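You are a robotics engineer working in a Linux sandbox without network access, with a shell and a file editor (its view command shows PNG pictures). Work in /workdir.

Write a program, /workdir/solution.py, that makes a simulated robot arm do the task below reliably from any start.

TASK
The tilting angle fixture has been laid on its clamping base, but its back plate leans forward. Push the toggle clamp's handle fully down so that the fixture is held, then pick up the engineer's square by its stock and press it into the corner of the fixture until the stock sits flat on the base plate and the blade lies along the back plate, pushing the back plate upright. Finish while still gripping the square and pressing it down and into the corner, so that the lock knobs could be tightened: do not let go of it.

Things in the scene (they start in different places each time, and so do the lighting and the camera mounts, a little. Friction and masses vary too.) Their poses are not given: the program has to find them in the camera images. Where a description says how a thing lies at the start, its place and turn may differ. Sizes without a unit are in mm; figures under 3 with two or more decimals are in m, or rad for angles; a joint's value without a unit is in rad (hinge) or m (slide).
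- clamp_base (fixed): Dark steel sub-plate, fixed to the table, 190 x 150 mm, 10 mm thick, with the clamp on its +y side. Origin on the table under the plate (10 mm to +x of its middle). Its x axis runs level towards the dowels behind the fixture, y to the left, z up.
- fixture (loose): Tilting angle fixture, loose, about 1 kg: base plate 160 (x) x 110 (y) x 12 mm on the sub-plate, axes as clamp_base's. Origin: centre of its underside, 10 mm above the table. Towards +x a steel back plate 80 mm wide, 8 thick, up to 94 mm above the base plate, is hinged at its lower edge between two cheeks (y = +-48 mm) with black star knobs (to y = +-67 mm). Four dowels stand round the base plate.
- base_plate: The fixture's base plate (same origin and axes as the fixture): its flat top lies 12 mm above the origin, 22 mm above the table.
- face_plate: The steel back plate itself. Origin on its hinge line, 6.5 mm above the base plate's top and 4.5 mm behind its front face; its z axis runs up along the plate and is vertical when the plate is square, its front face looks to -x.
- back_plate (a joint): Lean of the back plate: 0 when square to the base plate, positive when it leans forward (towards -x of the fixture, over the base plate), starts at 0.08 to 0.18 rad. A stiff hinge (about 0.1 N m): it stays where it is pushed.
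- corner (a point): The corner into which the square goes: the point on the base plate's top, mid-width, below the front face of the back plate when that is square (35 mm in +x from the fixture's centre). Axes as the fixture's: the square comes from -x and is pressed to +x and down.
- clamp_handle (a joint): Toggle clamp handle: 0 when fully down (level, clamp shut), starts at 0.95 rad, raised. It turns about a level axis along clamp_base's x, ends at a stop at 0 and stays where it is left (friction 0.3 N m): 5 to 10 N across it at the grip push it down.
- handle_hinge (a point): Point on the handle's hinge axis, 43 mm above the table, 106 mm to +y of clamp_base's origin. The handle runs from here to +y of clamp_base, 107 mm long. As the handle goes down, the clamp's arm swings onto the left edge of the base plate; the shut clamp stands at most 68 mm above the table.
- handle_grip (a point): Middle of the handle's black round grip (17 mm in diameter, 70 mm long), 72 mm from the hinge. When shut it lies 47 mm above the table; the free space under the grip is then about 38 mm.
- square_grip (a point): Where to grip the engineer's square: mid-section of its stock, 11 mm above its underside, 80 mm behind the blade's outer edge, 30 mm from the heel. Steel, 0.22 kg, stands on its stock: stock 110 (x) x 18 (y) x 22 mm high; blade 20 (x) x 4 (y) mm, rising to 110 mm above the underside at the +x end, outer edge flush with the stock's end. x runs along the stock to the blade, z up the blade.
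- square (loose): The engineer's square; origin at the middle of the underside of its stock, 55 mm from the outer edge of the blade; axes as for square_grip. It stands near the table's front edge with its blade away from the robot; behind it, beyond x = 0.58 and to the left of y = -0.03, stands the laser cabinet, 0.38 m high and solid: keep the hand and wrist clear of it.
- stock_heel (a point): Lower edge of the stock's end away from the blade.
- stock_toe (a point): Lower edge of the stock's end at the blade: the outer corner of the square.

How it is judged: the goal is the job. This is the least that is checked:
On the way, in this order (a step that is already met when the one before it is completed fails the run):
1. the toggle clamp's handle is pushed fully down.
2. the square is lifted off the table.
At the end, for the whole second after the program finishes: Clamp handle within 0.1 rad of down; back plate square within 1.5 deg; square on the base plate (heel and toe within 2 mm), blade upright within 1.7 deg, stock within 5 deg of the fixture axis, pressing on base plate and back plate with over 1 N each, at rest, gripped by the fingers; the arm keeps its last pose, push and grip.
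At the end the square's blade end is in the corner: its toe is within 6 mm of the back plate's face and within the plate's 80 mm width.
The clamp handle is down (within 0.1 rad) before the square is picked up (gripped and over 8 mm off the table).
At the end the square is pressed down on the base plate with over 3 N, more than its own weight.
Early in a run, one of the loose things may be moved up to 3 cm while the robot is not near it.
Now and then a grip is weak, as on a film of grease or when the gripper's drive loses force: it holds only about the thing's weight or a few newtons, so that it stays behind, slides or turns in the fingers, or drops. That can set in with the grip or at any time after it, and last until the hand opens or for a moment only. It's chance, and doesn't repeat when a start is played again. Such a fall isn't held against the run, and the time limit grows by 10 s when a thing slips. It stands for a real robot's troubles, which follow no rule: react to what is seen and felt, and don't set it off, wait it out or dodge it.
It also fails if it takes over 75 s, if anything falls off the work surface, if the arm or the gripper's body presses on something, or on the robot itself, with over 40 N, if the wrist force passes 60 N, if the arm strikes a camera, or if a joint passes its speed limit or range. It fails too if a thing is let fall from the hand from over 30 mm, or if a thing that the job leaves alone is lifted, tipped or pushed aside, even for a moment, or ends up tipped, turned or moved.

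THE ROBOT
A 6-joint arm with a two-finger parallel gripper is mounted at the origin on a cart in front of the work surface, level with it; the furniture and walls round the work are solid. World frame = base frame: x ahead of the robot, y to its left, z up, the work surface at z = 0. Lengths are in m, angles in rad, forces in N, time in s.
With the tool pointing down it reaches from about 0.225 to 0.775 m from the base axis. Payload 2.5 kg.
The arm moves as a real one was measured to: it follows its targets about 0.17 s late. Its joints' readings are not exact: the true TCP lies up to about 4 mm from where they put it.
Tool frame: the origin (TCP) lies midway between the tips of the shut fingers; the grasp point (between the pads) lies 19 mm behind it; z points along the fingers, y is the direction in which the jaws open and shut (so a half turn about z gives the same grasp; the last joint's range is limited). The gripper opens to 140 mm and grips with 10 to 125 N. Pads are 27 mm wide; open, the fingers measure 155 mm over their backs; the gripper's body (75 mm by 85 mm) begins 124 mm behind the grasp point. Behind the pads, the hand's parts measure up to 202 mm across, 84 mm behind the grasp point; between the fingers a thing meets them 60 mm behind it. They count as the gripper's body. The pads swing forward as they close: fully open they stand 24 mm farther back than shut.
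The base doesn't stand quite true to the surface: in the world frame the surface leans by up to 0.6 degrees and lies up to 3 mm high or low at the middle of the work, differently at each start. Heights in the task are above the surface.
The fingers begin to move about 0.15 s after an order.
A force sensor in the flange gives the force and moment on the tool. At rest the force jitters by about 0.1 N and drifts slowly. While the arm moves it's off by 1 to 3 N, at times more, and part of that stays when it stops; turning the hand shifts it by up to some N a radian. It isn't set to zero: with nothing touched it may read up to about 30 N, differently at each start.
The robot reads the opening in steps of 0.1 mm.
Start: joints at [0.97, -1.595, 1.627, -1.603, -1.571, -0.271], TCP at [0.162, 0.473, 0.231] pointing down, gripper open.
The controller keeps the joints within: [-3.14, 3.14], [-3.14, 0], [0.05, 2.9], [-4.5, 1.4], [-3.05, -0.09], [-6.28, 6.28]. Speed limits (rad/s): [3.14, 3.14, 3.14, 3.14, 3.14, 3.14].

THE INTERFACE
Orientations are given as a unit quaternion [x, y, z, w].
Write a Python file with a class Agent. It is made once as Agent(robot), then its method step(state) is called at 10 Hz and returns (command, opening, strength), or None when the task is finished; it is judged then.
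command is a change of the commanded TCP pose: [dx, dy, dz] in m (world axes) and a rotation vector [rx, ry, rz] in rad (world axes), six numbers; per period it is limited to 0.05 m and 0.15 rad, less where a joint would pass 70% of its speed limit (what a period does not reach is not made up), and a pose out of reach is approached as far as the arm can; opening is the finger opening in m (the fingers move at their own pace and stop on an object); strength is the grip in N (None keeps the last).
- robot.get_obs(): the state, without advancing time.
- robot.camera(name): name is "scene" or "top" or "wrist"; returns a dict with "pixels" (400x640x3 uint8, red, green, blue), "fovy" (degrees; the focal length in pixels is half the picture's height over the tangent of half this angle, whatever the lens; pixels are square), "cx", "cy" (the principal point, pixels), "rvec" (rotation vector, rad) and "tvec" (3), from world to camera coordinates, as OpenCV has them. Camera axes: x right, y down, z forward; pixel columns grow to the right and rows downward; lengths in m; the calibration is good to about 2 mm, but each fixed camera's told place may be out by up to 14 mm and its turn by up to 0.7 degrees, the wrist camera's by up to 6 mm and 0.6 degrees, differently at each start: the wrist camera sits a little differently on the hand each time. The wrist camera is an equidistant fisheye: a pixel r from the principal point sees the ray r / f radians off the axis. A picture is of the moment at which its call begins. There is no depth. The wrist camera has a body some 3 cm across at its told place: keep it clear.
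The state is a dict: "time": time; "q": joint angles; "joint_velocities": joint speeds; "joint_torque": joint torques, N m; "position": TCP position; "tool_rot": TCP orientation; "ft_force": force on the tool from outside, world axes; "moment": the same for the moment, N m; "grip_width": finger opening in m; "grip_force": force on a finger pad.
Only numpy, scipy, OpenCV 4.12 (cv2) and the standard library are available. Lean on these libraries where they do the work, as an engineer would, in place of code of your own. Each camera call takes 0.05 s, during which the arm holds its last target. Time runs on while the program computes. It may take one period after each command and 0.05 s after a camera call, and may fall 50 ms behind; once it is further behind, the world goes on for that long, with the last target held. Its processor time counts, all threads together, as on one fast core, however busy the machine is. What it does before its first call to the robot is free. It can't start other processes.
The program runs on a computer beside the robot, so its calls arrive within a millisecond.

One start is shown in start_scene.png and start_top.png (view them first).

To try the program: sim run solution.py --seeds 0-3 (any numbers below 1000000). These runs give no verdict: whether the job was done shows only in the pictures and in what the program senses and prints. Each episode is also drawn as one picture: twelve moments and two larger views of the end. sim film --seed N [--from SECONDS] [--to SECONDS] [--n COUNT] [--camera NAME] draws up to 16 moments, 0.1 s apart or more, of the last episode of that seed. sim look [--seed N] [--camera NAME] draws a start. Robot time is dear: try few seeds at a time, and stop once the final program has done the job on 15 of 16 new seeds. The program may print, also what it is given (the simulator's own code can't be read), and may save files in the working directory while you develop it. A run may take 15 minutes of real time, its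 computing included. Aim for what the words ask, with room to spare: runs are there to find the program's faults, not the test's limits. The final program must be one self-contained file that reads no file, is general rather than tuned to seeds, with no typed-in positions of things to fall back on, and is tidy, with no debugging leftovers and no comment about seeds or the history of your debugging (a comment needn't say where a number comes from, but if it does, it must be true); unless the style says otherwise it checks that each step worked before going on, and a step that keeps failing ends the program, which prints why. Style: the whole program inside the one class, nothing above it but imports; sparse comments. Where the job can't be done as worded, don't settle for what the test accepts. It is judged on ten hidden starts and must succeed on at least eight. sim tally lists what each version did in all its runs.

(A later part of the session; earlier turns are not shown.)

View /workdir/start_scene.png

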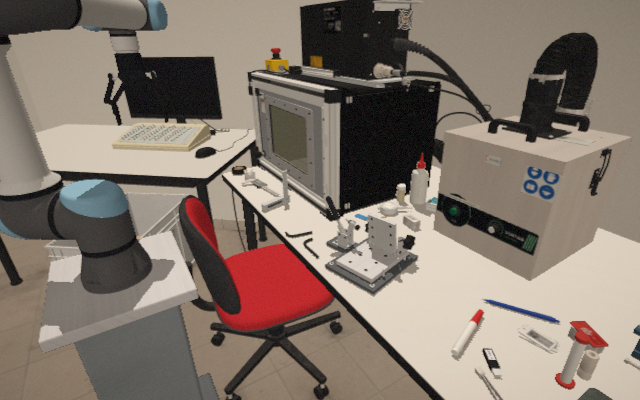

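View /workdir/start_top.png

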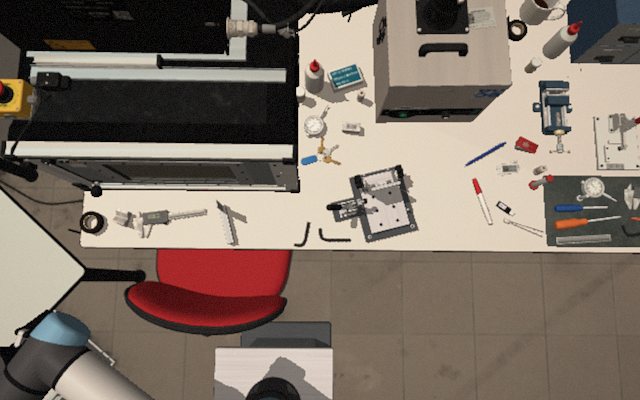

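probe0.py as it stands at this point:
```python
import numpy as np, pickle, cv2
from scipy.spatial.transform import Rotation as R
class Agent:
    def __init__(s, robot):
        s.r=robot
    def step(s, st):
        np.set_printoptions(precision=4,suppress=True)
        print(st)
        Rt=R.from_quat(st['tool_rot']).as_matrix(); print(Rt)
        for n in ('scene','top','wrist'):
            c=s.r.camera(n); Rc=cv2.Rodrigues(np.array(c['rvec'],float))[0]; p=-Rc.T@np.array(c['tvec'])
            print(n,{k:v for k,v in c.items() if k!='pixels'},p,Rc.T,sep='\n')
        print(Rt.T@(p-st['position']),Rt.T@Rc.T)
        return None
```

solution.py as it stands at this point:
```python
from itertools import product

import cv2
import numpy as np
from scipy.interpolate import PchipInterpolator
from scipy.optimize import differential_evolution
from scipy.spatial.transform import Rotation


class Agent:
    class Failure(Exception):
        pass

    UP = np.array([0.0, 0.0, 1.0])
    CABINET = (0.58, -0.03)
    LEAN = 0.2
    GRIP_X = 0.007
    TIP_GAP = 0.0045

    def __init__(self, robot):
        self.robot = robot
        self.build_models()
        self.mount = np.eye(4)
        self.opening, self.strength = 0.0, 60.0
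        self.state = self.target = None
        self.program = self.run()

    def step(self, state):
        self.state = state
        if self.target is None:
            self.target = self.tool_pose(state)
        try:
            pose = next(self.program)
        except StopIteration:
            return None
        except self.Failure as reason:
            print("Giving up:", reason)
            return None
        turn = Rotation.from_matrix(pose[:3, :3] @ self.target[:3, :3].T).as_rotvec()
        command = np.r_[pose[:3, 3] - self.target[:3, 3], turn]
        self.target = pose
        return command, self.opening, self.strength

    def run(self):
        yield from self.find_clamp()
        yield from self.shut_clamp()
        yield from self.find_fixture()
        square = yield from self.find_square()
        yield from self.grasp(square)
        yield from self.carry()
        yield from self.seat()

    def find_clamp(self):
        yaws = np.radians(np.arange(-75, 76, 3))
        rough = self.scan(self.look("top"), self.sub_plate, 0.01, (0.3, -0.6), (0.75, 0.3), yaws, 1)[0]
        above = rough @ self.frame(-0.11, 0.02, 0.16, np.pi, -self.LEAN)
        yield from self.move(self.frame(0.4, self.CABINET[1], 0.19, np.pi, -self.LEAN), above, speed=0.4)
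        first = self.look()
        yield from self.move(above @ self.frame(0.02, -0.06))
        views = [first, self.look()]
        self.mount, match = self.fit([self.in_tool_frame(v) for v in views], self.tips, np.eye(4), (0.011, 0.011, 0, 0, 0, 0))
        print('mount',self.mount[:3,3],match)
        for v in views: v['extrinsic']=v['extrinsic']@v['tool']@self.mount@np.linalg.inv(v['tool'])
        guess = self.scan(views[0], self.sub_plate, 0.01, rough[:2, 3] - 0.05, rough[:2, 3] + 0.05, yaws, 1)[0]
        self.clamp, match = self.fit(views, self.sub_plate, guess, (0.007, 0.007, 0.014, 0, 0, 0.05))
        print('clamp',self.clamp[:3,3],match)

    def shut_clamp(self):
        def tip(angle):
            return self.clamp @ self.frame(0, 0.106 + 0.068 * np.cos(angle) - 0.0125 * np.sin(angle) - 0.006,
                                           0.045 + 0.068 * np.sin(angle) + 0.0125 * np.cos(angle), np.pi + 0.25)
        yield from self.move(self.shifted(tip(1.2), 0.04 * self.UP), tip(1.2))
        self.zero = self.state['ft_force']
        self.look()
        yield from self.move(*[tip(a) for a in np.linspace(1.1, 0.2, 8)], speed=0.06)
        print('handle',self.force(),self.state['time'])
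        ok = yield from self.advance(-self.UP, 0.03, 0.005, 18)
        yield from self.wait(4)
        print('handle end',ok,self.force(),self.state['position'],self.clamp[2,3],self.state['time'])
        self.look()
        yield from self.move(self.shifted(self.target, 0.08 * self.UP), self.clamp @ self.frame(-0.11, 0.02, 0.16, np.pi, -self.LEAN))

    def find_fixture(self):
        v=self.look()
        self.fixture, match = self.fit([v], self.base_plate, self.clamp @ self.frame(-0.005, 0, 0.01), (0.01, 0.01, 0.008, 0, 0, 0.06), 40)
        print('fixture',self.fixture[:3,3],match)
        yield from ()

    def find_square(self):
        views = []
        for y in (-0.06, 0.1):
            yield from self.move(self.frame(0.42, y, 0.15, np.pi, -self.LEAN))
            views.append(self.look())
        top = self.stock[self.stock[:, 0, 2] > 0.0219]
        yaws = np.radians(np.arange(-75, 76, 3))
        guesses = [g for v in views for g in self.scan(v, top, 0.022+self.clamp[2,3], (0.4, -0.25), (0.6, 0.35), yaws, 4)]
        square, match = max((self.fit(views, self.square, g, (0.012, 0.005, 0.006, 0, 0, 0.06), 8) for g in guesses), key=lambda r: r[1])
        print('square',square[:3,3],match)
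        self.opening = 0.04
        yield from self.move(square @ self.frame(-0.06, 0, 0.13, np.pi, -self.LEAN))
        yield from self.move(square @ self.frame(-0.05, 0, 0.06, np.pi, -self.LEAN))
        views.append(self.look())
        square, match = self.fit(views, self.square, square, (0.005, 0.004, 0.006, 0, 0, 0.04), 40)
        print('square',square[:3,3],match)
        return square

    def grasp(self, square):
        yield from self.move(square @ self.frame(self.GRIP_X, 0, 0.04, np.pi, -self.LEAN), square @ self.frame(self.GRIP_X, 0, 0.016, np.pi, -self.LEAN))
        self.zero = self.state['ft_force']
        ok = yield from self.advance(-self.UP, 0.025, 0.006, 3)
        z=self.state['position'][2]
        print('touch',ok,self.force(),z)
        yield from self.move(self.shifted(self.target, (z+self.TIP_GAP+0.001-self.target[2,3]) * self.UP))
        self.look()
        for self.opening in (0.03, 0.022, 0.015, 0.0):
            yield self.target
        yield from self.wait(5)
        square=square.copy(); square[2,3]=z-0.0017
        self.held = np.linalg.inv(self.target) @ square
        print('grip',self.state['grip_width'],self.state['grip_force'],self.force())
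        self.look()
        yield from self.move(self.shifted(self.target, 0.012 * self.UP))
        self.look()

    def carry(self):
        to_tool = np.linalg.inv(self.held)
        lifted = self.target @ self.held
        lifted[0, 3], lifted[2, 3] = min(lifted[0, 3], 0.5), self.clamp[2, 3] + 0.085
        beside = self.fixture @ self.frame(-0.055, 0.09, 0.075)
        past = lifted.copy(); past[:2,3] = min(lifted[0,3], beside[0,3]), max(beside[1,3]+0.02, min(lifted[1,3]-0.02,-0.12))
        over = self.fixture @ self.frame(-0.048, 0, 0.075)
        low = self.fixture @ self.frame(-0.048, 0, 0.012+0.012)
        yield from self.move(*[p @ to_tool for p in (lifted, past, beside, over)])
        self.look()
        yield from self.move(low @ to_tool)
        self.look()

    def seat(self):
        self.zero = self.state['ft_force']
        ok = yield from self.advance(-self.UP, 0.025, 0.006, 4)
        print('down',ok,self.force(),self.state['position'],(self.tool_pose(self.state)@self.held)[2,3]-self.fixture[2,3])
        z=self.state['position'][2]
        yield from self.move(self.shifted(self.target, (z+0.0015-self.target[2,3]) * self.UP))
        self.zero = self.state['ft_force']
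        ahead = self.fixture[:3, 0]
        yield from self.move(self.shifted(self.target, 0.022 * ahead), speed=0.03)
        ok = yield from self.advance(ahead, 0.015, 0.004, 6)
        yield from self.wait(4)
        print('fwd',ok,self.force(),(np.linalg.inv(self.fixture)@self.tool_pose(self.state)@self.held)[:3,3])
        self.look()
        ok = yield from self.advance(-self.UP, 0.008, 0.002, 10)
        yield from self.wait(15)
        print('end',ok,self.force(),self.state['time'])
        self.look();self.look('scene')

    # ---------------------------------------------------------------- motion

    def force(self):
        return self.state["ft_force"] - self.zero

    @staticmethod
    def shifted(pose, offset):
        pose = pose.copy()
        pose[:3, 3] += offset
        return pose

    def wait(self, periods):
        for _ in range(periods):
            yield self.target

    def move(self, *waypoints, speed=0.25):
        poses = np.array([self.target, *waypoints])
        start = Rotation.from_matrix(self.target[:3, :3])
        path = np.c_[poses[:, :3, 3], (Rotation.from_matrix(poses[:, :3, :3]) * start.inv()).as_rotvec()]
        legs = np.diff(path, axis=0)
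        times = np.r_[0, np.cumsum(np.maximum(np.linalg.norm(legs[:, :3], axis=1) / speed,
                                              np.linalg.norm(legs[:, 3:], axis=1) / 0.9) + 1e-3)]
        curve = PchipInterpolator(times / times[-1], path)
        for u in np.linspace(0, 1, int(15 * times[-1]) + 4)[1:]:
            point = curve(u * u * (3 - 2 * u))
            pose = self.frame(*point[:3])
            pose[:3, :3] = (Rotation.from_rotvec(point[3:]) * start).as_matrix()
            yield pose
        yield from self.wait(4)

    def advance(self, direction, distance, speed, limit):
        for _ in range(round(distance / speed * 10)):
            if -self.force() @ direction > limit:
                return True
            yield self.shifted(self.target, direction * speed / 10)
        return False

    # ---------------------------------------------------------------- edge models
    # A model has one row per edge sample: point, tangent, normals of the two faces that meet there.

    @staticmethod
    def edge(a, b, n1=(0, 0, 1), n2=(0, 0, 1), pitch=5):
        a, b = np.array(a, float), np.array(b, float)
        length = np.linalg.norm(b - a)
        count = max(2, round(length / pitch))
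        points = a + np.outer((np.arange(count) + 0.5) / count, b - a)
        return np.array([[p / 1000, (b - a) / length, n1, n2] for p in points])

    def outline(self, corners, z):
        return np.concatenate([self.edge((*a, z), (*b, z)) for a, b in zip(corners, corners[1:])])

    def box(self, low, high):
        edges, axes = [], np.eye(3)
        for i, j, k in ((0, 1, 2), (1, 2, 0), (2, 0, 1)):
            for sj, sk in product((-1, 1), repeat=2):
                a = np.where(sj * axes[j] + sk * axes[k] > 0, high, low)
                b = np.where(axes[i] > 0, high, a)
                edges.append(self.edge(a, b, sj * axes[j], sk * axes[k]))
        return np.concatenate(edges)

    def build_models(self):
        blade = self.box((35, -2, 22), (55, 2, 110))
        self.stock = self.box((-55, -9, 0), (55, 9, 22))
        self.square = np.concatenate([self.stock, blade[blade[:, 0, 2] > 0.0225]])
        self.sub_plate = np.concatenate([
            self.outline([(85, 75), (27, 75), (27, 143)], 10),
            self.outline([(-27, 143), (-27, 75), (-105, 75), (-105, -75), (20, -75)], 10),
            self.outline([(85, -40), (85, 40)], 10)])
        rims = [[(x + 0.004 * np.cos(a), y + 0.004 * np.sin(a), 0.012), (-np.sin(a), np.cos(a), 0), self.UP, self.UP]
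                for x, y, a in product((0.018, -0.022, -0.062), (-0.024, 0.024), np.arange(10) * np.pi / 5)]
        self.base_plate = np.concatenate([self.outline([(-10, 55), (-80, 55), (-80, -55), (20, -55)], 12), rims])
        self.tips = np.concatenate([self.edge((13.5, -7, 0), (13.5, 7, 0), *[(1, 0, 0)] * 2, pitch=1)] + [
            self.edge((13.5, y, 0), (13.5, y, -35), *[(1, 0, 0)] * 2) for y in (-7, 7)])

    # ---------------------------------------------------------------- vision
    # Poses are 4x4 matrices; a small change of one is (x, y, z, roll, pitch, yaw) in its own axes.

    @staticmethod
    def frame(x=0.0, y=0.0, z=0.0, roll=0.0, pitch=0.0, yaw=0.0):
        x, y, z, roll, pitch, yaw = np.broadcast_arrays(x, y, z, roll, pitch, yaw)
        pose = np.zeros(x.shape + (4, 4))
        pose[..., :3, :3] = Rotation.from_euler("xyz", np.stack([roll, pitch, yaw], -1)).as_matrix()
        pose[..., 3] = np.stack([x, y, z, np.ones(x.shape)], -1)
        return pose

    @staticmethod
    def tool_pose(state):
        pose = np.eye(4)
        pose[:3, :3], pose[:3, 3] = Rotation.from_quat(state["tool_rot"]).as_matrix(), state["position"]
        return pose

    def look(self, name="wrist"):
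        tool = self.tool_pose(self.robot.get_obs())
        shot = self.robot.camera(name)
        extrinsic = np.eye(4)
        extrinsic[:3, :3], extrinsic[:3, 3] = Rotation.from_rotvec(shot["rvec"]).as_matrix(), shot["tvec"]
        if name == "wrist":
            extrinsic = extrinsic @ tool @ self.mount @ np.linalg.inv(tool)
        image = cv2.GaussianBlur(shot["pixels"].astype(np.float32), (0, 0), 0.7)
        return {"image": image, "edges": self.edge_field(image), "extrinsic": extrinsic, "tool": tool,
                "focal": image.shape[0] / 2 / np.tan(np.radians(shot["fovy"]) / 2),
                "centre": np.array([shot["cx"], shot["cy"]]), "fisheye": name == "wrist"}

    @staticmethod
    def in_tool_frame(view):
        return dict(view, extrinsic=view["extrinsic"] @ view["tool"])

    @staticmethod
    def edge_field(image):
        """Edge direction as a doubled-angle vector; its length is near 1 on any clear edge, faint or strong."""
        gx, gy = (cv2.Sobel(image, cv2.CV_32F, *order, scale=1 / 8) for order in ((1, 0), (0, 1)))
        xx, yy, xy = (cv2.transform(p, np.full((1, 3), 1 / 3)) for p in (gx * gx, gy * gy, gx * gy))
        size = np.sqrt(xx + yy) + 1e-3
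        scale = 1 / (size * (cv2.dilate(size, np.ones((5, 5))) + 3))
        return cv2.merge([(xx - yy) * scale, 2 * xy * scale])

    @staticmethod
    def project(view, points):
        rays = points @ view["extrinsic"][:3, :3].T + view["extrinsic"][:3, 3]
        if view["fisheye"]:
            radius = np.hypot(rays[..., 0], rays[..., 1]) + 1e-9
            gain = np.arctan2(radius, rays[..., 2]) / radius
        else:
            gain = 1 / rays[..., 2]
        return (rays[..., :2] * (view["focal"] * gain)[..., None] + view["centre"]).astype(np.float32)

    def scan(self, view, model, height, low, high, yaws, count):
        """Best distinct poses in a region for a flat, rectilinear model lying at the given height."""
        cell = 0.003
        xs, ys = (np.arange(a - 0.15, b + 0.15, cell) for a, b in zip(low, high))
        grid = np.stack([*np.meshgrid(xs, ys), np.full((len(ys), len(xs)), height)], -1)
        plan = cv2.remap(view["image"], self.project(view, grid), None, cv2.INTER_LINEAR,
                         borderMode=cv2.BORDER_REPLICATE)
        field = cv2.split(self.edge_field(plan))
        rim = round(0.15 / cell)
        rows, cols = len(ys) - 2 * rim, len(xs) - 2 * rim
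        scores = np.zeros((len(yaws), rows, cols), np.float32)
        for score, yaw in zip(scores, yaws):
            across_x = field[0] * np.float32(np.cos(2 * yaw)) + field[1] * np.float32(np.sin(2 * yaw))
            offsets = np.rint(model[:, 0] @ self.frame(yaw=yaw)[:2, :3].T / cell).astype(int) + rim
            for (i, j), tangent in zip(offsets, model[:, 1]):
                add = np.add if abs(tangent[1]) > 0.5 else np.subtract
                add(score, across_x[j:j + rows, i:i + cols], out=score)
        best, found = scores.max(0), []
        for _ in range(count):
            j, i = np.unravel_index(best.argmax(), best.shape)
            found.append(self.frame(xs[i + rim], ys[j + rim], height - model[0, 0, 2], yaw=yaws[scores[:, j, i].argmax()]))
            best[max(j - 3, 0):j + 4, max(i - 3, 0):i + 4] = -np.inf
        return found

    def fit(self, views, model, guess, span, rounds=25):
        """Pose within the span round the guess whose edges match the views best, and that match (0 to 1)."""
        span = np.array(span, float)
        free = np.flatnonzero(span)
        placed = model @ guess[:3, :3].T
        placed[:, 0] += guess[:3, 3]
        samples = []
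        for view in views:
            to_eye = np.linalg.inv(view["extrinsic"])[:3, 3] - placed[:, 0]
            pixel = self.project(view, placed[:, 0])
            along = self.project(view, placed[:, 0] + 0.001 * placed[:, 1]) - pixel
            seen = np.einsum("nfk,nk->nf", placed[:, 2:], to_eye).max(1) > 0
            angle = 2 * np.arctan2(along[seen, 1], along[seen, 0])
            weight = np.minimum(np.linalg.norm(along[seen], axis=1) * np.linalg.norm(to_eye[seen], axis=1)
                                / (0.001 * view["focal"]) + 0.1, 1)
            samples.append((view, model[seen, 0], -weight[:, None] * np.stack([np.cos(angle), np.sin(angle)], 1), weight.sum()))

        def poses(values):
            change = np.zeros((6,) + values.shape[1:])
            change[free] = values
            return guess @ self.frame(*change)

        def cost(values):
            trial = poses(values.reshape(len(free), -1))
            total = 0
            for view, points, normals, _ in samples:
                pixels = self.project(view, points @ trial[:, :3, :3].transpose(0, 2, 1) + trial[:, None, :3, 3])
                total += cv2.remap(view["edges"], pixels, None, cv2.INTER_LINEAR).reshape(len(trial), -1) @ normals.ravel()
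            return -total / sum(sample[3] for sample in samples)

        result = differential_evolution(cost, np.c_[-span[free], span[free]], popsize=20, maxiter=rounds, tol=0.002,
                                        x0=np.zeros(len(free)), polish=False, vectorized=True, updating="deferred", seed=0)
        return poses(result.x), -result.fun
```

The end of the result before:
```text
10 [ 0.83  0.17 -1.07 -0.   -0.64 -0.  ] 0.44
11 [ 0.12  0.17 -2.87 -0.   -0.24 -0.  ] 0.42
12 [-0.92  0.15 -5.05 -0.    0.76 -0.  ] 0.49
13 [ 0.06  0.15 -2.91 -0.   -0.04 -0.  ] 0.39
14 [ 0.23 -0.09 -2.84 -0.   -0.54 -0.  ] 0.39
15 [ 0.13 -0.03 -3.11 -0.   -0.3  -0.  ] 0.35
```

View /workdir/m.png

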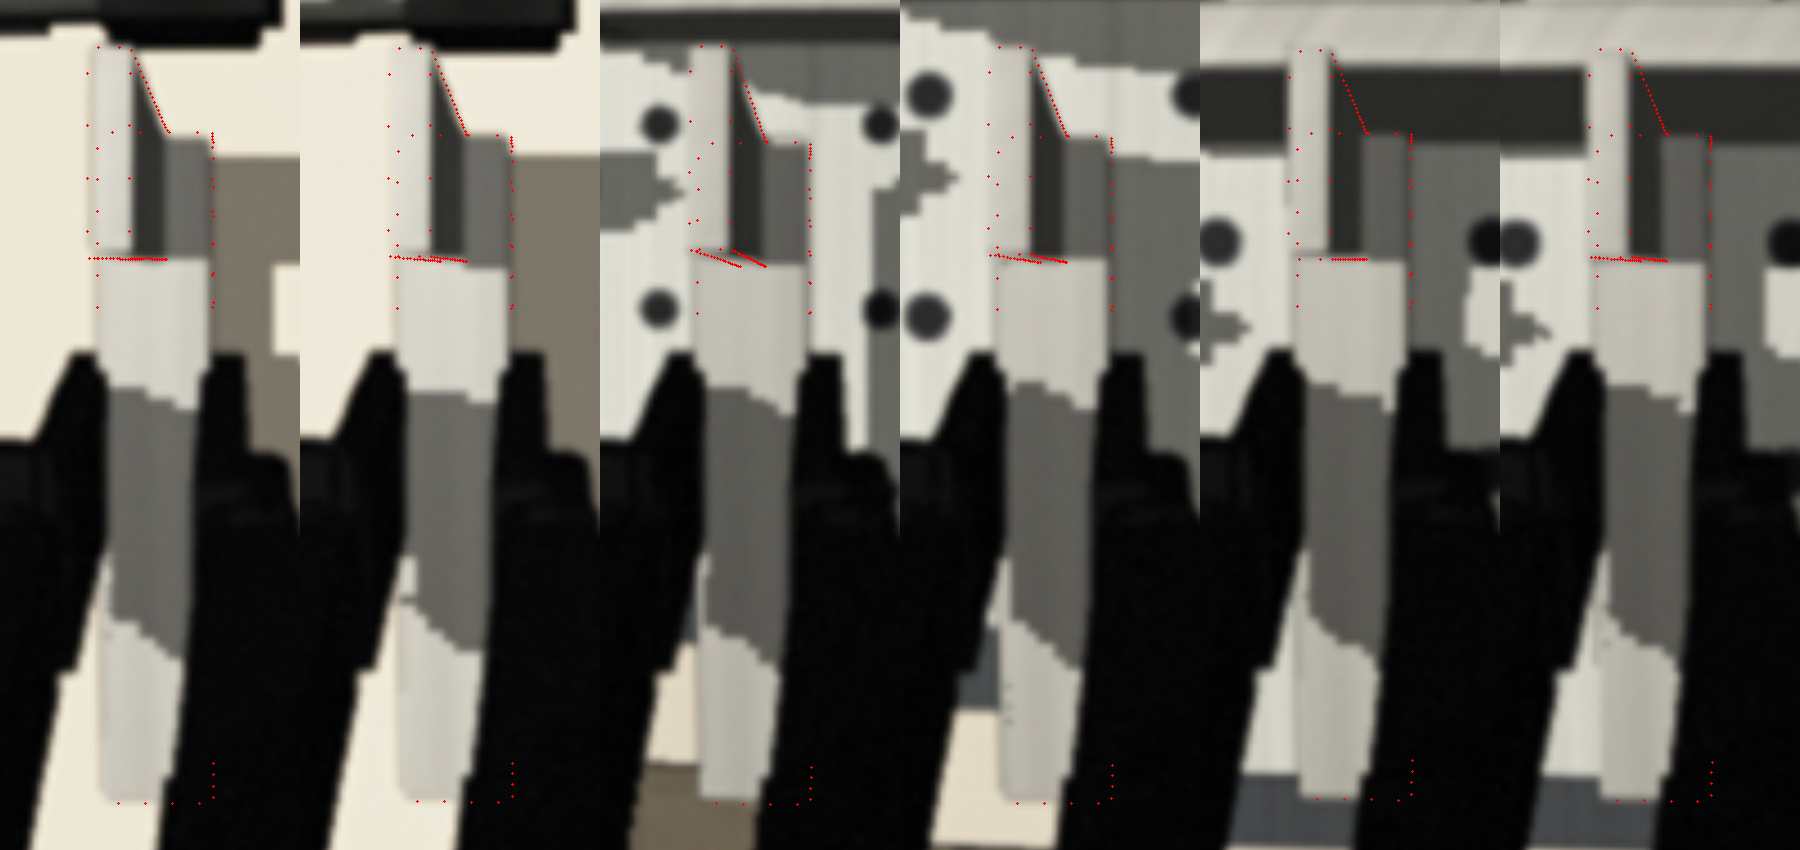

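```bash
cd /workdir; cat > head.txt <<'E'
from collections import deque
from itertools import product

import cv2
import numpy as np
from scipy.interpolate import PchipInterpolator
from scipy.optimize import differential_evolution
from scipy.spatial.transform import Rotation


class Agent:
    """Shuts the toggle clamp, then presses the engineer's square into the fixture's corner.

    The job is one generator that yields a tool pose (4x4) per control period.
    """

    class Failure(Exception):
        """The job cannot go on."""

    class Slip(Exception):
        """The square is not held as it should be and has to be gripped anew."""

    UP = np.array([0.0, 0.0, 1.0])
    CABINET_X, CABINET_Y = 0.58, -0.03
    YAWS = np.radians(np.arange(-75, 76, 3))
    LEAN = 0.25          # the hand leans back, which keeps its camera clear of the cabinet
    GRIP_X = 0.007       # the stock is gripped at the balance point, so its weight does not turn it
    TIP_GAP = 0.0045     # fingertips above the stock's underside
    SENSOR_ARM = 0.344   # from the TCP back to the point that moments are taken about
    SEATED_X = -0.02     # the square's origin in the fixture's frame when its toe is in the corner
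    PRESS_DOWN, PRESS_IN = 15.0, 8.0

    def __init__(self, robot):
        self.robot = robot
        self.build_models()
        self.opening, self.strength = 0.0, 60.0
        self.wrenches = deque(maxlen=3)
        self.zero = np.zeros(6)
        self.mount = np.eye(4)
        self.state = self.target = None
        self.clamp = self.fixture = self.held = self.held_seen = None
        self.program = self.run()

    def step(self, state):
        self.state = state
        self.wrenches.append(np.r_[state["ft_force"], state["moment"]])
        if self.target is None:
            self.target = self.tool_pose(state)
        try:
            pose = next(self.program)
        except StopIteration:
            return None
        except self.Failure as reason:
            print("Giving up:", reason)
            return None
        turn = Rotation.from_matrix(pose[:3, :3] @ self.target[:3, :3].T).as_rotvec()
        command = np.r_[pose[:3, 3] - self.target[:3, 3], turn]
        self.target = pose
        return command, self.opening, self.strength

    # ---------------------------------------------------------------- the job

    def run(self):
        yield from self.move(self.hand(np.eye(4), 0.4, self.CABINET_Y, 0.19), self.clamp_view(self.spot_clamp()), speed=0.4)
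        yield from self.calibrate_camera()
        for _ in range(3):
            self.find_clamp()
            if (yield from self.shut_clamp()):
                break
        else:
            raise self.Failure("the clamp's handle does not go down to its stop")
        self.find_fixture()
        square = None
        for _ in range(4):
            square = yield from self.find_square(square)
            try:
                yield from self.pick_up(square)
                yield from self.carry()
                yield from self.level()
                yield from self.seat()
                print("Done: the clamp is shut and the square is pressed into the corner.")
                return
            except self.Slip as reason:
                print("Gripping anew:", reason)
                square = yield from self.let_go()
        raise self.Failure("the square keeps slipping in the fingers")

    def clamp_view(self, clamp):
        return self.hand(clamp, -0.11, 0.02, 0.16)

    def spot_clamp(self):
        self.clamp = self.scan(self.look("top"), self.sub_plate, 0.01, (0.3, -0.6), (0.75, 0.3), 1)[0]
        return self.clamp

    def calibrate_camera(self):
        """Finds how far the wrist camera sits from its told place, from where it sees the shut fingertips."""
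        views = [self.look(in_hand=True)]
        yield from self.move(self.hand(self.clamp, -0.08, 0.05, 0.16))
        views.append(self.look(in_hand=True))
        self.mount, match = self.fit(views, self.tips, np.eye(4), (0.011, 0.011, 0, 0, 0, 0))
        self.note('mount',self.mount[:3,3],match)#D
        if match < 0.3:
            raise self.Failure("the wrist camera does not see the fingertips")

    def find_clamp(self):
        view = self.look()
        guesses = self.scan(view, self.sub_plate, 0.01, self.clamp[:2, 3] - 0.05, self.clamp[:2, 3] + 0.05, 2)
        self.clamp, match = self.best_fit([view], self.sub_plate, guesses, (0.007, 0.007, 0.014, 0, 0, 0.05), 25)
        self.note('clamp',self.six(self.clamp),match)#D
        if match < 0.35:
            raise self.Failure("the clamping base is not found")

    def shut_clamp(self):
        """Leads the handle round its arc with the shut fingertips; true if it met its stop when level."""
        def on_handle(angle):
            cos, sin = np.cos(angle), np.sin(angle)
            return self.clamp @ self.frame(0, 0.1 + 0.068 * cos - 0.0125 * sin, 0.045 + 0.068 * sin + 0.0125 * cos,
                                           roll=np.pi + 0.25)

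        yield from self.move(self.shifted(on_handle(1.2), 0.04 * self.UP), on_handle(1.2))
        self.tare()
        stopped = False
        for pose in self.move(*map(on_handle, np.linspace(1.1, 0.2, 8)), speed=0.06, settle=1):
            if np.linalg.norm(self.force()) > 25:
                break
            yield pose
        else:
            stopped = yield from self.advance(self.clamp[:3, :3] @ (0, 0.2, -0.98), 0.028, 0.006, 16)
            yield from self.wait(3)
        above_level = self.state["position"][2] - on_handle(0)[2, 3]
        self.note('handle',stopped,above_level,self.force())#D
        yield from self.move(self.shifted(self.target, 0.08 * self.UP), self.clamp_view(self.clamp))
        return stopped and abs(above_level) < 0.01

    def find_fixture(self):
        view = self.look()
        guesses = [self.clamp @ self.frame(-0.005, 0, 0.01)]
        guesses += self.scan(view, self.plate_outline, self.clamp[2, 3] + 0.022,
                             self.clamp[:2, 3] - 0.04, self.clamp[:2, 3] + 0.04, 2)
        self.fixture, match = self.best_fit([view], self.base_plate, guesses, (0.007, 0.007, 0.008, 0, 0, 0.05), 30)
        self.note('fixture',self.six(self.fixture),match,self.six(np.linalg.inv(self.clamp)@self.fixture))#D
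        if match < 0.35:
            raise self.Failure("the fixture is not found on its base")

    def find_square(self, guess):
        """Measures the standing square: where it was left if it is there, else wherever it is on the bench."""
        if guess is not None:
            yield from self.move(self.hand(guess, -0.05, -0.05, 0.135))
            views = [self.look()]
            guesses = [guess] + self.scan(views[0], self.stock_top, guess[2, 3] + 0.022,
                                          guess[:2, 3] - 0.04, guess[:2, 3] + 0.04, 5)
            square, match = self.best_fit(views, self.square, guesses, (0.012, 0.005, 0.006, 0, 0, 0.06))
            self.note('near',self.six(square),match)#D
        if guess is None or match < 0.3:
            views, guesses = [], []
            for y in (self.CABINET_Y - 0.05, self.CABINET_Y + 0.12):
                yield from self.move(self.hand(np.eye(4), self.CABINET_X - 0.16, y, 0.15), speed=0.35)
                views.append(self.look())
                guesses += self.scan(views[-1], self.stock_top, self.clamp[2, 3] + 0.024, (0.4, -0.45), (0.62, 0.35), 8)
            square, match = self.best_fit(views, self.square, guesses, (0.012, 0.005, 0.007, 0, 0, 0.06))
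            self.note('survey',self.six(square),match)#D
            if match < 0.25:
                raise self.Failure("the square is not found standing on the bench")
        self.opening = 0.034
        yield from self.move(self.hand(square, -0.055, 0, 0.13), self.hand(square, -0.05, 0, 0.06))
        views.append(self.look())
        square, match = self.fit(views, self.square, square, (0.005, 0.004, 0.006, 0, 0, 0.04), 40)
        self.note('square',self.six(square),match)#D
        return square

    def pick_up(self, square):
        yield from self.move(self.hand(square, self.GRIP_X, 0, 0.045), self.hand(square, self.GRIP_X, 0, 0.013), speed=0.15)
        self.held = np.linalg.inv(self.target) @ square
        self.tare()
        touched = yield from self.advance(-self.UP, 0.022, 0.006, 3)
        touch = self.state["position"][2]
        self.note('touch',touched,touch-square[2,3])#D
        yield from self.move(self.shifted(self.target, (touch + self.TIP_GAP + 0.001 - self.target[2, 3]) * self.UP), settle=0)
        if not touched or touch > square[2, 3] + 0.011:
            raise self.Slip("the fingers did not get down beside the stock")
        self.held = np.linalg.inv(self.hand(np.eye(4), self.GRIP_X, 0, self.TIP_GAP + 0.0135 * np.sin(self.LEAN)))
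        for self.opening in (0.028, 0.022, 0.016, 0.0):
            yield self.target
        yield from self.wait(4)
        self.check_fingers()
        self.held_seen, match = self.fit([self.look(in_hand=True)], self.square_in_hand, self.held,
                                         (0.005, 0.001, 0.007, 0, 0.02, 0), 30)
        self.note('grip',self.state['grip_width'],self.state['grip_force'],self.six(np.linalg.inv(self.held)@self.held_seen),match)#D
        yield from self.move(self.shifted(self.target, 0.012 * self.UP), speed=0.08, settle=3)
        try:
            self.check_grip()
        except self.Slip:
            self.tare()
            yield from self.advance(-self.UP, 0.012, 0.008, 4)
            raise

    def carry(self):
        """Brings the square over the clamp and sets it on the base plate, short of the leaning back plate."""
        start = self.target @ self.held
        spot = self.fixture @ self.frame(self.SEATED_X - 0.026, 0, 0.012)
        route = [self.shifted(spot, 0.03 * self.UP)]
        if abs((np.linalg.inv(self.fixture) @ start)[1, 3]) > 0.03:
            over = self.shifted(spot, 0.068 * self.UP)
            beside = over @ self.frame(-0.008, 0.09)
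            lifted = start.copy()
            lifted[0, 3], lifted[2, 3] = min(start[0, 3], self.CABINET_X - 0.08), over[2, 3]
            past_cabinet = lifted.copy()
            past_cabinet[:2, 3] = min(lifted[0, 3], beside[0, 3]), max(beside[1, 3], min(lifted[1, 3], self.CABINET_Y - 0.09))
            route = [lifted, past_cabinet, beside, over] + route
        yield from self.move(*[pose @ np.linalg.inv(self.held) for pose in route], settle=3)
        try:
            self.check_grip()
        except self.Slip:
            if self.state["grip_width"] > 0.008:
                yield from self.set_down(spot)
            raise
        if not (yield from self.set_down(spot)):
            raise self.Slip("the square did not meet the base plate")

    def set_down(self, spot):
        upright = spot @ np.linalg.inv(self.held)
        yield from self.move(self.shifted(upright, 0.013 * self.UP), speed=0.1)
        self.tare()
        r = yield from self.advance(-self.UP, 0.022, 0.006, 3)#D
        self.note('down',r,self.state['position'][2]-upright[2,3]);return r#D
        return (yield from self.advance(-self.UP, 0.022, 0.006, 3))

    def level(self):
        """Presses the stock down and rocks it until the load is off both heel and toe."""
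        height = self.square_in_fixture()[2]
        yield self.shifted(self.target, 0.0008 * self.UP)
        steady = 0
        for _ in range(35):
            load = self.load_centre()
            rock = -0.0015 * np.sign(load) if abs(load) > 0.03 else 0.0
            steady = steady + 1 if rock == 0 and self.force()[2] > 0.75 * self.PRESS_DOWN else 0
            self.note('   lev',self.force(),round(load,3),round(self.square_in_fixture()[2]-height,5))#D2
            if steady == 3:
                self.note('level',_,load,self.square_in_fixture()[2]-height,self.six(np.linalg.inv(self.fixture)@self.target@self.held))#D
                return
            if self.square_in_fixture()[2] < height - 0.002 - 0.055 * abs(self.square_pitch()):
                break
            yield self.yielded(self.PRESS_DOWN * self.UP) @ self.held @ self.frame(pitch=rock) @ np.linalg.inv(self.held)
        raise self.Slip("the stock does not bear flat on the base plate")

    def seat(self):
        """Pushes the back plate upright with the stock just clear of the base, then presses down and in."""
        ahead = self.fixture[:3, 0]
        height = self.square_in_fixture()[2]
        yield from self.move(self.shifted(self.target, (self.state["position"][2] + 0.001 - self.target[2, 3]) * self.UP), settle=3)
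        self.tare()
        if not (yield from self.advance(ahead, self.SEATED_X - 0.005 - self.square_in_fixture()[0], 0.014, 4.5)):
            yield from self.advance(ahead, 0.011, 0.004, 4)
        wanted = self.PRESS_DOWN * self.UP - self.PRESS_IN * ahead
        steady = 0
        for _ in range(45):
            x, _, z = self.square_in_fixture()
            self.note('   seat',self.force(),round(self.load_centre(),3),round(x-self.SEATED_X,5),round(z-height,5))#D2
            if z < height - 0.002 or x > self.SEATED_X + 0.006:
                raise self.Slip("the fingers slide along the stock")
            steady = steady + 1 if np.abs(self.force() - wanted).max() < 2 else 0
            if steady == 5:
                break
            yield self.yielded(wanted)
        else:
            raise self.Slip("the push into the corner does not build up")
        self.note('seated',self.force(),self.load_centre(),x-self.SEATED_X,z-height)#D
        if x < self.SEATED_X - 0.005 or self.load_centre() < -0.045:
            raise self.Slip("the square is not home in the corner")
        self.check_grip()

    def let_go(self):
        """Opens the fingers, lifts them clear and returns where the square should now stand."""
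        square = self.target @ self.held
        on_plate = abs(self.square_in_fixture()[1]) < 0.055
        height = self.fixture[2, 3] + 0.012 if on_plate else self.clamp[2, 3]
        square = self.frame(*square[:2, 3], height + 0.003, yaw=np.arctan2(square[1, 0], square[0, 0]))
        for self.opening in (0.02, 0.02, 0.021, 0.022, 0.028, 0.034, 0.034):
            yield self.target
        yield from self.move(self.target @ self.frame(z=-0.04), self.hand(square, -0.05, 0, 0.125), settle=0)
        return square

    # ---------------------------------------------------------------- the held square

    def square_in_fixture(self):
        return (np.linalg.inv(self.fixture) @ self.tool_pose(self.state) @ self.held)[:3, 3]

    def square_pitch(self):
        return -np.arcsin((self.target @ self.held)[2, 0])

    def load_centre(self):
        """How far ahead of the stock's middle the base plate's push acts."""
        tool = self.tool_pose(self.state)
        wrench = np.mean(self.wrenches, axis=0) - self.zero
        lever = (tool @ self.held @ (0, 0, 0.006, 1) - tool @ (0, 0, -self.SENSOR_ARM, 1))[:3]
        moment = wrench[3:] - np.cross(lever, wrench[:3])
        return -moment @ self.fixture[:3, 1] / wrench[2] if wrench[2] > 5 else 0.0

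    def check_fingers(self):
        if not 0.008 < self.state["grip_width"] < 0.021:
            raise self.Slip("the stock is not between the fingers")
        if self.state["grip_force"] < self.strength / 3:
            raise self.Slip("the grip has lost its force")

    def check_grip(self):
        """Compares the square's pose in the hand with the one just after gripping; keeps track of a slip."""
        views = [self.look(in_hand=True)]
        near = self.fit(views, self.square_in_hand, self.held_seen, (0.004, 0.001, 0.007, 0, 0.05, 0), 25)
        far = self.fit(views, self.square_in_hand, self.held_seen, (0.02, 0, 0.018, 0, 0.45, 0), 50)
        pose, match = far if far[1] > near[1] + 0.05 else near
        change = np.linalg.inv(self.held_seen) @ pose
        self.note('check',self.six(change),match,far[1],self.state['grip_width'],self.state['grip_force'])#D
        moved = abs(change[0, 3]) > 0.003 or abs(change[2, 3]) > 0.006 or abs(change[2, 0]) > 0.04
        if moved and self.state["grip_width"] > 0.008:
            self.held, self.held_seen = self.held @ change, pose
        self.check_fingers()
        if moved or match < 0.15:
            raise self.Slip("the square has moved in the fingers")

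    # ---------------------------------------------------------------- motion and touch

    def hand(self, base, x, y, z):
        """Tool pose at a point of a level frame, with the fingers pointing down and a little ahead."""
        return base @ self.frame(x, y, z, np.pi, -self.LEAN)

    @staticmethod
    def shifted(pose, offset):
        pose = pose.copy()
        pose[:3, 3] += offset
        return pose

    def tare(self):
        self.zero = np.mean(self.wrenches, axis=0)

    def force(self):
        return self.state["ft_force"] - self.zero[:3]

    def wait(self, periods):
        for _ in range(periods):
            yield self.target

    def move(self, *waypoints, speed=0.25, settle=4):
        poses = np.array([self.target, *waypoints])
        start = Rotation.from_matrix(self.target[:3, :3])
        path = np.c_[poses[:, :3, 3], (Rotation.from_matrix(poses[:, :3, :3]) * start.inv()).as_rotvec()]
        legs = np.linalg.norm(np.diff(path, axis=0).reshape(-1, 2, 3), axis=2)
        times = np.r_[0, np.cumsum((legs / (speed, 0.9)).max(axis=1) + 1e-3)]
        curve = PchipInterpolator(times / times[-1], path)
        for u in np.linspace(0, 1, int(15 * times[-1]) + 4)[1:]:
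            point = curve(u * u * (3 - 2 * u))
            pose = self.frame(*point[:3])
            pose[:3, :3] = (Rotation.from_rotvec(point[3:]) * start).as_matrix()
            yield pose
        yield from self.wait(settle)

    def advance(self, direction, distance, speed, limit):
        """Moves in a straight line until something pushes back by the limit; true if it did."""
        for _ in range(round(distance / speed * 10)):
            if -self.force() @ direction > limit:
                return True
            yield self.shifted(self.target, direction * speed / 10)
        return False

    def yielded(self, wanted):
        """The next target on the way to feeling the wanted force."""
        return self.shifted(self.target, (self.force() - wanted) * (2.2e-5, 2.2e-5, 1.2e-5))

E
python3 - <<'E'
s=open('vis.txt').read()
s=s.replace('''        self.stock = self.box((-55, -9, 0), (55, 9, 22))
        self.square = np.concatenate([self.stock, blade[blade[:, 0, 2] > 0.0225]])
''','''        blade = blade[blade[:, 0, 2] > 0.0225]
        stock = self.box((-55, -9, 0), (55, 9, 22))
        self.square = np.concatenate([stock, blade])
        self.stock_top = stock[stock[:, 0, 2] > 0.0215]
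        cross_edges = [self.edge((x, y, z), (x, y + width, z), pitch=0.6)
                       for x, y, z, width in ((55, -2, 110, 4), (35, -2, 110, 4), (55, -9, 22, 6), (-55, 0, 22, 8))]
        self.square_in_hand = np.concatenate([blade, self.stock_top[self.stock_top[:, 0, 0] > 0.025], *cross_edges])
''')
s=s.replace('''        self.base_plate = np.concatenate([self.outline([(-10, 55), (-80, 55), (-80, -55), (20, -55)], 12), rims])
''','''        self.plate_outline = self.outline([(-10, 55), (-80, 55), (-80, -55), (20, -55)], 12)
        self.base_plate = np.concatenate([self.plate_outline, rims])
''')
s=s.replace('def look(self, name="wrist"):\n','def look(self, name="wrist", in_hand=False):\n        """A picture, calibrated in the world\'s frame or in the tool\'s."""\n')
s=s.replace('extrinsic @ tool @ self.mount @ np.linalg.inv(tool)','extrinsic @ tool @ self.mount @ (np.eye(4) if in_hand else np.linalg.inv(tool))')
s=s.replace(' "extrinsic": extrinsic, "tool": tool,',' "extrinsic": extrinsic,')
s=s.replace('''    @staticmethod
    def in_tool_frame(view):
        return dict(view, extrinsic=view["extrinsic"] @ view["tool"])

''','')
s=s.replace('low, high, yaws, count','low, high, count').replace('len(yaws)','len(self.YAWS)').replace('zip(scores, yaws)','zip(scores, self.YAWS)')
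s=s.replace('''            found.append(self.frame(xs[i + rim], ys[j + rim], height - model[0, 0, 2], yaw=yaws[scores[:, j, i].argmax()]))
''','''            yaw = self.YAWS[scores[:, j, i].argmax()]
            found.append(self.frame(xs[i + rim], ys[j + rim], height - model[0, 0, 2], yaw=yaw))
''')
s=s.replace('''    def fit(self''','''    def best_fit(self, views, model, guesses, span, rounds=10):
        return max((self.fit(views, model, guess, span, rounds) for guess in guesses), key=lambda found: found[1])

    def fit(self''')
open('vis.txt','w').write(s)
s=open('devtail.txt').read()
s=s.replace("    def step(s, st):","""    def note(s,*a):
        print(f"{s.state['time']:.1f}",*[round(float(x),4) if isinstance(x,(float,np.floating)) else x for x in a])
    def six(s,T): return np.r_[T[:3,3]*1000,Rotation.from_matrix(T[:3,:3]).as_euler('xyz',True)].round(1)
    def step(s, st):""")
open('devtail.txt','w').write(s)
E
cat > build.sh <<'E'
cat head.txt vis.txt | grep -v '#D' > solution.py
cat head.txt vis.txt devtail.txt > devv.py
grep -v '#D2' devv.py > dev.py
E
sh build.sh; sim run devv.py --seeds 3-4
```

```text
seed 3: ran (52.13 s, 0.48 s of it while the program computed)
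  peaks (forces smoothed over 0.04 s; joint_speed as a share of its limit): {'wrist_N': 27.54, 'joint_speed': 0.37}
  printed:
    5.3 mount [-0.0012  0.0001  0.    ] 0.6074
    5.3 clamp [ 560.4 -382.9   -1.5    0.     0.    27.7] 0.6958
    12.7 handle True -0.0041 [-4.7198  6.1981 26.1634]
    14.9 fixture [ 556.2 -385.7    7.6    0.     0.    27.7] 0.8699 [-5.  -0.5  9.1  0.   0.   0. ]
    18.6 survey [515.6  64.7  -0.3   0.    0.   26.3] 0.4791
    20.8 square [514.6  64.3  -0.2   0.    0.   26.2] 0.4619
    24.6 touch True 0.001
    Gripping anew: the grip has lost its force
    28.5 near [513.   63.8   4.5   0.    0.   25.8] 0.4599
    30.0 square [514.2  65.7  -1.5   0.    0.   25.9] 0.428
    33.7 touch True 0.0022
    34.8 grip 0.0146 60.8172 [ 0.4 -0.2  2.6  0.  -0.6  0. ] 0.372
    35.6 check [ 0.   0.3 -0.2 -0.  -0.1 -0. ] 0.415 0.409 0.0146 60.2231
    39.9 check [ 0.   0.2 -0.2  0.  -0.1 -0. ] 0.4652 0.4602 0.0146 60.2203
    43.0 down True 0.0007
    43.1    lev [-0.9724  0.8121  6.5055] 0.0 -0.0001
    43.2    lev [0.6557 0.1334 3.1058] 0.0 -0.0
    43.3    lev [ 0.7466 -0.3546  2.9724] 0.0 -0.0
    43.4    lev [-0.0111  0.4194  3.8164] 0.0 -0.0
    43.5    lev [-1.207   1.02    5.9198] 0.0 -0.0
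    43.6    lev [-1.4531  0.6776  7.4041] 0.021 -0.0001
    43.7    lev [-1.5628  1.1248  8.5006] 0.018 -0.0001
    43.8    lev [-1.788   0.8593  8.9662] 0.019 -0.0001
    43.9    lev [-2.1071  1.5169  9.8672] 0.015 -0.0001
    44.0    lev [-2.1604  1.514  10.6892] 0.014 -0.0001
    44.1    lev [-2.6815  1.0698 10.8503] 0.017 -0.0001
    44.2    lev [-2.4219  1.113  11.2783] 0.019 -0.0001
    44.3    lev [-1.7345  0.9882 11.65  ] 0.018 -0.0001
    44.4    lev [-1.7251  0.9639 11.6648] 0.013 -0.0001
    44.4 level 13 0.0133 -0.0001 [-46.2   0.4  11.5   0.    0.   -0. ]
    48.1    seat [-4.0405 -1.5601  0.3621] 0.0 -0.0 0.0007
    48.2    seat [-4.5999 -2.6172  0.7765] 0.0 0.0002 0.0007
    48.3    seat [-6.4192 -2.7485  2.2829] 0.0 0.0003 0.0006
    48.4    seat [-7.118  -2.0739  3.7832] 0.0 0.0003 0.0006
    48.5    seat [-8.733  -1.9532  5.2801] 0.0 0.0003 0.0005
    48.6    seat [-9.2594 -1.4587  7.0073] 0.06 0.0003 0.0005
    48.7    seat [-10.2936  -0.94     8.3844] 0.061 0.0003 0.0005
    48.8    seat [-9.4412 -1.58    8.9168] 0.046 0.0003 0.0004
    48.9    seat [-9.5588 -1.3037  9.5243] 0.04 0.0003 0.0004
    49.0    seat [-9.4704 -1.4537  9.4972] 0.033 0.0003 0.0004
    49.1    seat [-9.4274 -1.9052 10.5163] 0.032 0.0003 0.0004
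    49.2    seat [-9.0136 -2.0337 10.5309] 0.03 0.0003 0.0004
    49.3    seat [-8.7776 -2.273  10.7094] 0.027 0.0002 0.0004
    49.4    seat [-8.5626 -2.2904 11.033 ] 0.022 0.0002 0.0004
    49.5    seat [-8.5244 -2.7051 11.4631] 0.021 0.0002 0.0004
    49.6    seat [-8.5806 -2.6904 11.392 ] 0.022 0.0002 0.0004
    49.7    seat [-8.3382 -2.7278 11.7411] 0.023 0.0002 0.0004
    49.8    seat [-8.6159 -2.781  12.0379] 0.026 0.0002 0.0004
    49.9    seat [-8.43   -3.0359 12.3875] 0.026 0.0002 0.0003
    50.0    seat [-8.0658 -3.0503 12.4551] 0.026 0.0002 0.0003
    50.1    seat [-8.0448 -2.9613 12.6812] 0.023 0.0002 0.0003
    50.2    seat [-7.8121 -2.891  12.6806] 0.02 0.0002 0.0003
    50.3    seat [-8.0327 -2.8088 13.005 ] 0.02 0.0002 0.0003
    50.4    seat [-8.1848 -2.9752 13.2698] 0.022 0.0002 0.0003
    50.5    seat [-7.9587 -3.1686 13.2328] 0.024 0.0002 0.0003
    50.6    seat [-7.7136 -3.2192 13.416 ] 0.023 0.0002 0.0003
    50.7    seat [-7.563  -3.0987 13.2848] 0.021 0.0002 0.0003
    50.7 seated [-7.563  -3.0987 13.2848] 0.0206 0.0002 0.0003
    50.7 check [-0.5 -0.1 -1.8 -0.   0.1 -0. ] 0.4235 0.4254 0.0146 61.6298
    Done: the clamp is shut and the square is pressed into the corner.
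    dump 66161
seed 4: ran (39.45 s, 0.5 s of it while the program computed)
  peaks (forces smoothed over 0.04 s; joint_speed as a share of its limit): {'wrist_N': 25.18, 'joint_speed': 0.41}
  printed:
    4.9 mount [0.0019 0.0004 0.    ] 0.7527
    4.9 clamp [ 556.4 -375.2   -3.1    0.     0.   -24.5] 0.6951
    10.9 handle True 0.004 [-10.4535  -1.5356  22.8325]
    13.1 fixture [ 553.3 -373.9    5.9    0.     0.   -24.7] 0.8485 [-3.3 -0.2  8.9  0.   0.  -0.2]
    16.4 survey [512.5  43.9  -2.3   0.    0.   36.9] 0.4859
    18.9 square [512.4  44.3  -1.8   0.    0.   36.7] 0.4652
    21.6 touch True 0.0076
    22.7 grip 0.0145 60.9065 [ 0.1  0.8 -6.5  0.   0.2  0. ] 0.3957
    23.6 check [ 0.  0.  0. -0.  0.  0.] 0.4044 0.4048 0.0145 60.3554
    28.1 check [ 1.1 -0.7  3.1 -0.  -0.9  0. ] 0.4089 0.4057 0.0145 60.3522
    29.9 down True 0.0088
    30.1    lev [-1.3286  1.215   9.3985] 0.01 -0.0001
    30.1    lev [ 0.8632 -0.2065  5.196 ] 0.005 -0.0
    30.2    lev [ 0.8088 -0.3764  4.7491] 0.003 0.0
    30.4    lev [0.3285 0.0245 6.2602] 0.002 -0.0
    30.4    lev [-0.962   1.2848  7.8569] 0.003 -0.0
    30.6    lev [-1.3469  1.6067  9.1424] 0.004 -0.0
    30.6    lev [-1.4159  1.8571  9.9066] 0.006 -0.0001
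    30.8    lev [-1.4034  2.0064 10.5015] 0.005 -0.0001
    30.9    lev [-1.595   1.9727 10.7462] 0.005 -0.0001
    30.9    lev [-1.1826  2.2105 11.3314] 0.003 -0.0001
    31.1    lev [-0.9815  1.4059 11.1004] -0.001 -0.0001
    31.1    lev [-1.304   1.5751 11.5077] -0.002 -0.0001
    31.2    lev [-0.9087  1.3111 11.6853] -0.004 -0.0001
    31.4    lev [-0.8465  1.1296 11.7396] -0.002 -0.0001
    31.4 level 13 -0.002 -0.0001 [-46.4   0.2  19.5  -0.    0.   -0. ]
    35.1    seat [-5.7317  2.8947  1.19  ] 0.0 0.0001 0.0005
    35.2    seat [-8.1555  4.717   4.2521] 0.0 0.0003 0.0003
    35.4    seat [-10.9853   6.3062   6.6722] 0.0 0.0003 0.0003
    35.5    seat [-12.3108   7.292    8.6477] 0.055 0.0004 0.0003
    35.5    seat [-11.9355   7.3534   9.3774] 0.052 0.0004 0.0003
    35.6    seat [-10.9892   6.588    8.8045] 0.044 0.0004 0.0003
    35.8    seat [-10.2778   5.9822   8.6024] 0.04 0.0003 0.0003
    35.9    seat [-9.3677  4.968   8.2834] 0.034 0.0003 0.0003
    36.0    seat [-9.3157  4.9112  8.4845] 0.035 0.0003 0.0002
    36.0    seat [-9.3779  4.9168  8.8429] 0.037 0.0003 0.0002
    36.1    seat [-9.073   5.2419  9.4219] 0.04 0.0003 0.0002
    36.2    seat [-8.7869  4.5383  9.5903] 0.034 0.0003 0.0002
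    36.4    seat [-8.674   4.6136 10.6683] 0.024 0.0003 0.0002
    36.5    seat [-8.8835  5.1166 10.3757] 0.023 0.0003 0.0002
    36.5    seat [-8.7289  4.9869 10.7953] 0.024 0.0003 0.0002
    36.6    seat [-8.4375  4.7436 11.3682] 0.024 0.0003 0.0002
    36.8    seat [-8.8716  4.576  11.2316] 0.024 0.0003 0.0001
    36.9    seat [-8.5396  4.5268 11.075 ] 0.024 0.0003 0.0001
    37.0    seat [-8.4985  4.4661 11.8459] 0.027 0.0002 0.0001
    37.0    seat [-8.3425  4.243  12.1362] 0.023 0.0002 0.0001
    37.1    seat [-8.0531  4.3334 12.1065] 0.019 0.0002 0.0001
    37.2    seat [-8.2538  4.0259 12.0962] 0.018 0.0002 0.0001
    37.4    seat [-8.1848  4.1188 12.1481] 0.02 0.0002 0.0001
    37.5    seat [-8.0034  4.384  12.5562] 0.02 0.0002 0.0001
    37.5    seat [-7.8423  4.146  12.5966] 0.018 0.0002 0.0001
    37.6    seat [-7.8268  4.0831 13.2655] 0.014 0.0002 0.0001
    37.8    seat [-7.7547  4.0594 13.0722] 0.012 0.0002 0.0001
    37.9    seat [-7.4802  3.8037 13.2186] 0.008 0.0002 0.0001
    38.0    seat [-7.6533  4.1261 13.4142] 0.008 0.0002 0.0001
    38.0    seat [-7.6758  4.3143 13.4747] 0.008 0.0002 0.0001
    38.0 seated [-7.6758  4.3143 13.4747] 0.0075 0.0002 0.0001
    38.0 check [-0.7  0.1 -0.9  0.   0.7  0. ] 0.4221 0.4216 0.0146 61.7871
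    Done: the clamp is shut and the square is pressed into the corner.
    dump 8140
seed 3 drawn, picture: /workdir/pics/film_7_3.png
seed 4 drawn, picture: /workdir/pics/film_7_4.png
2 run
```

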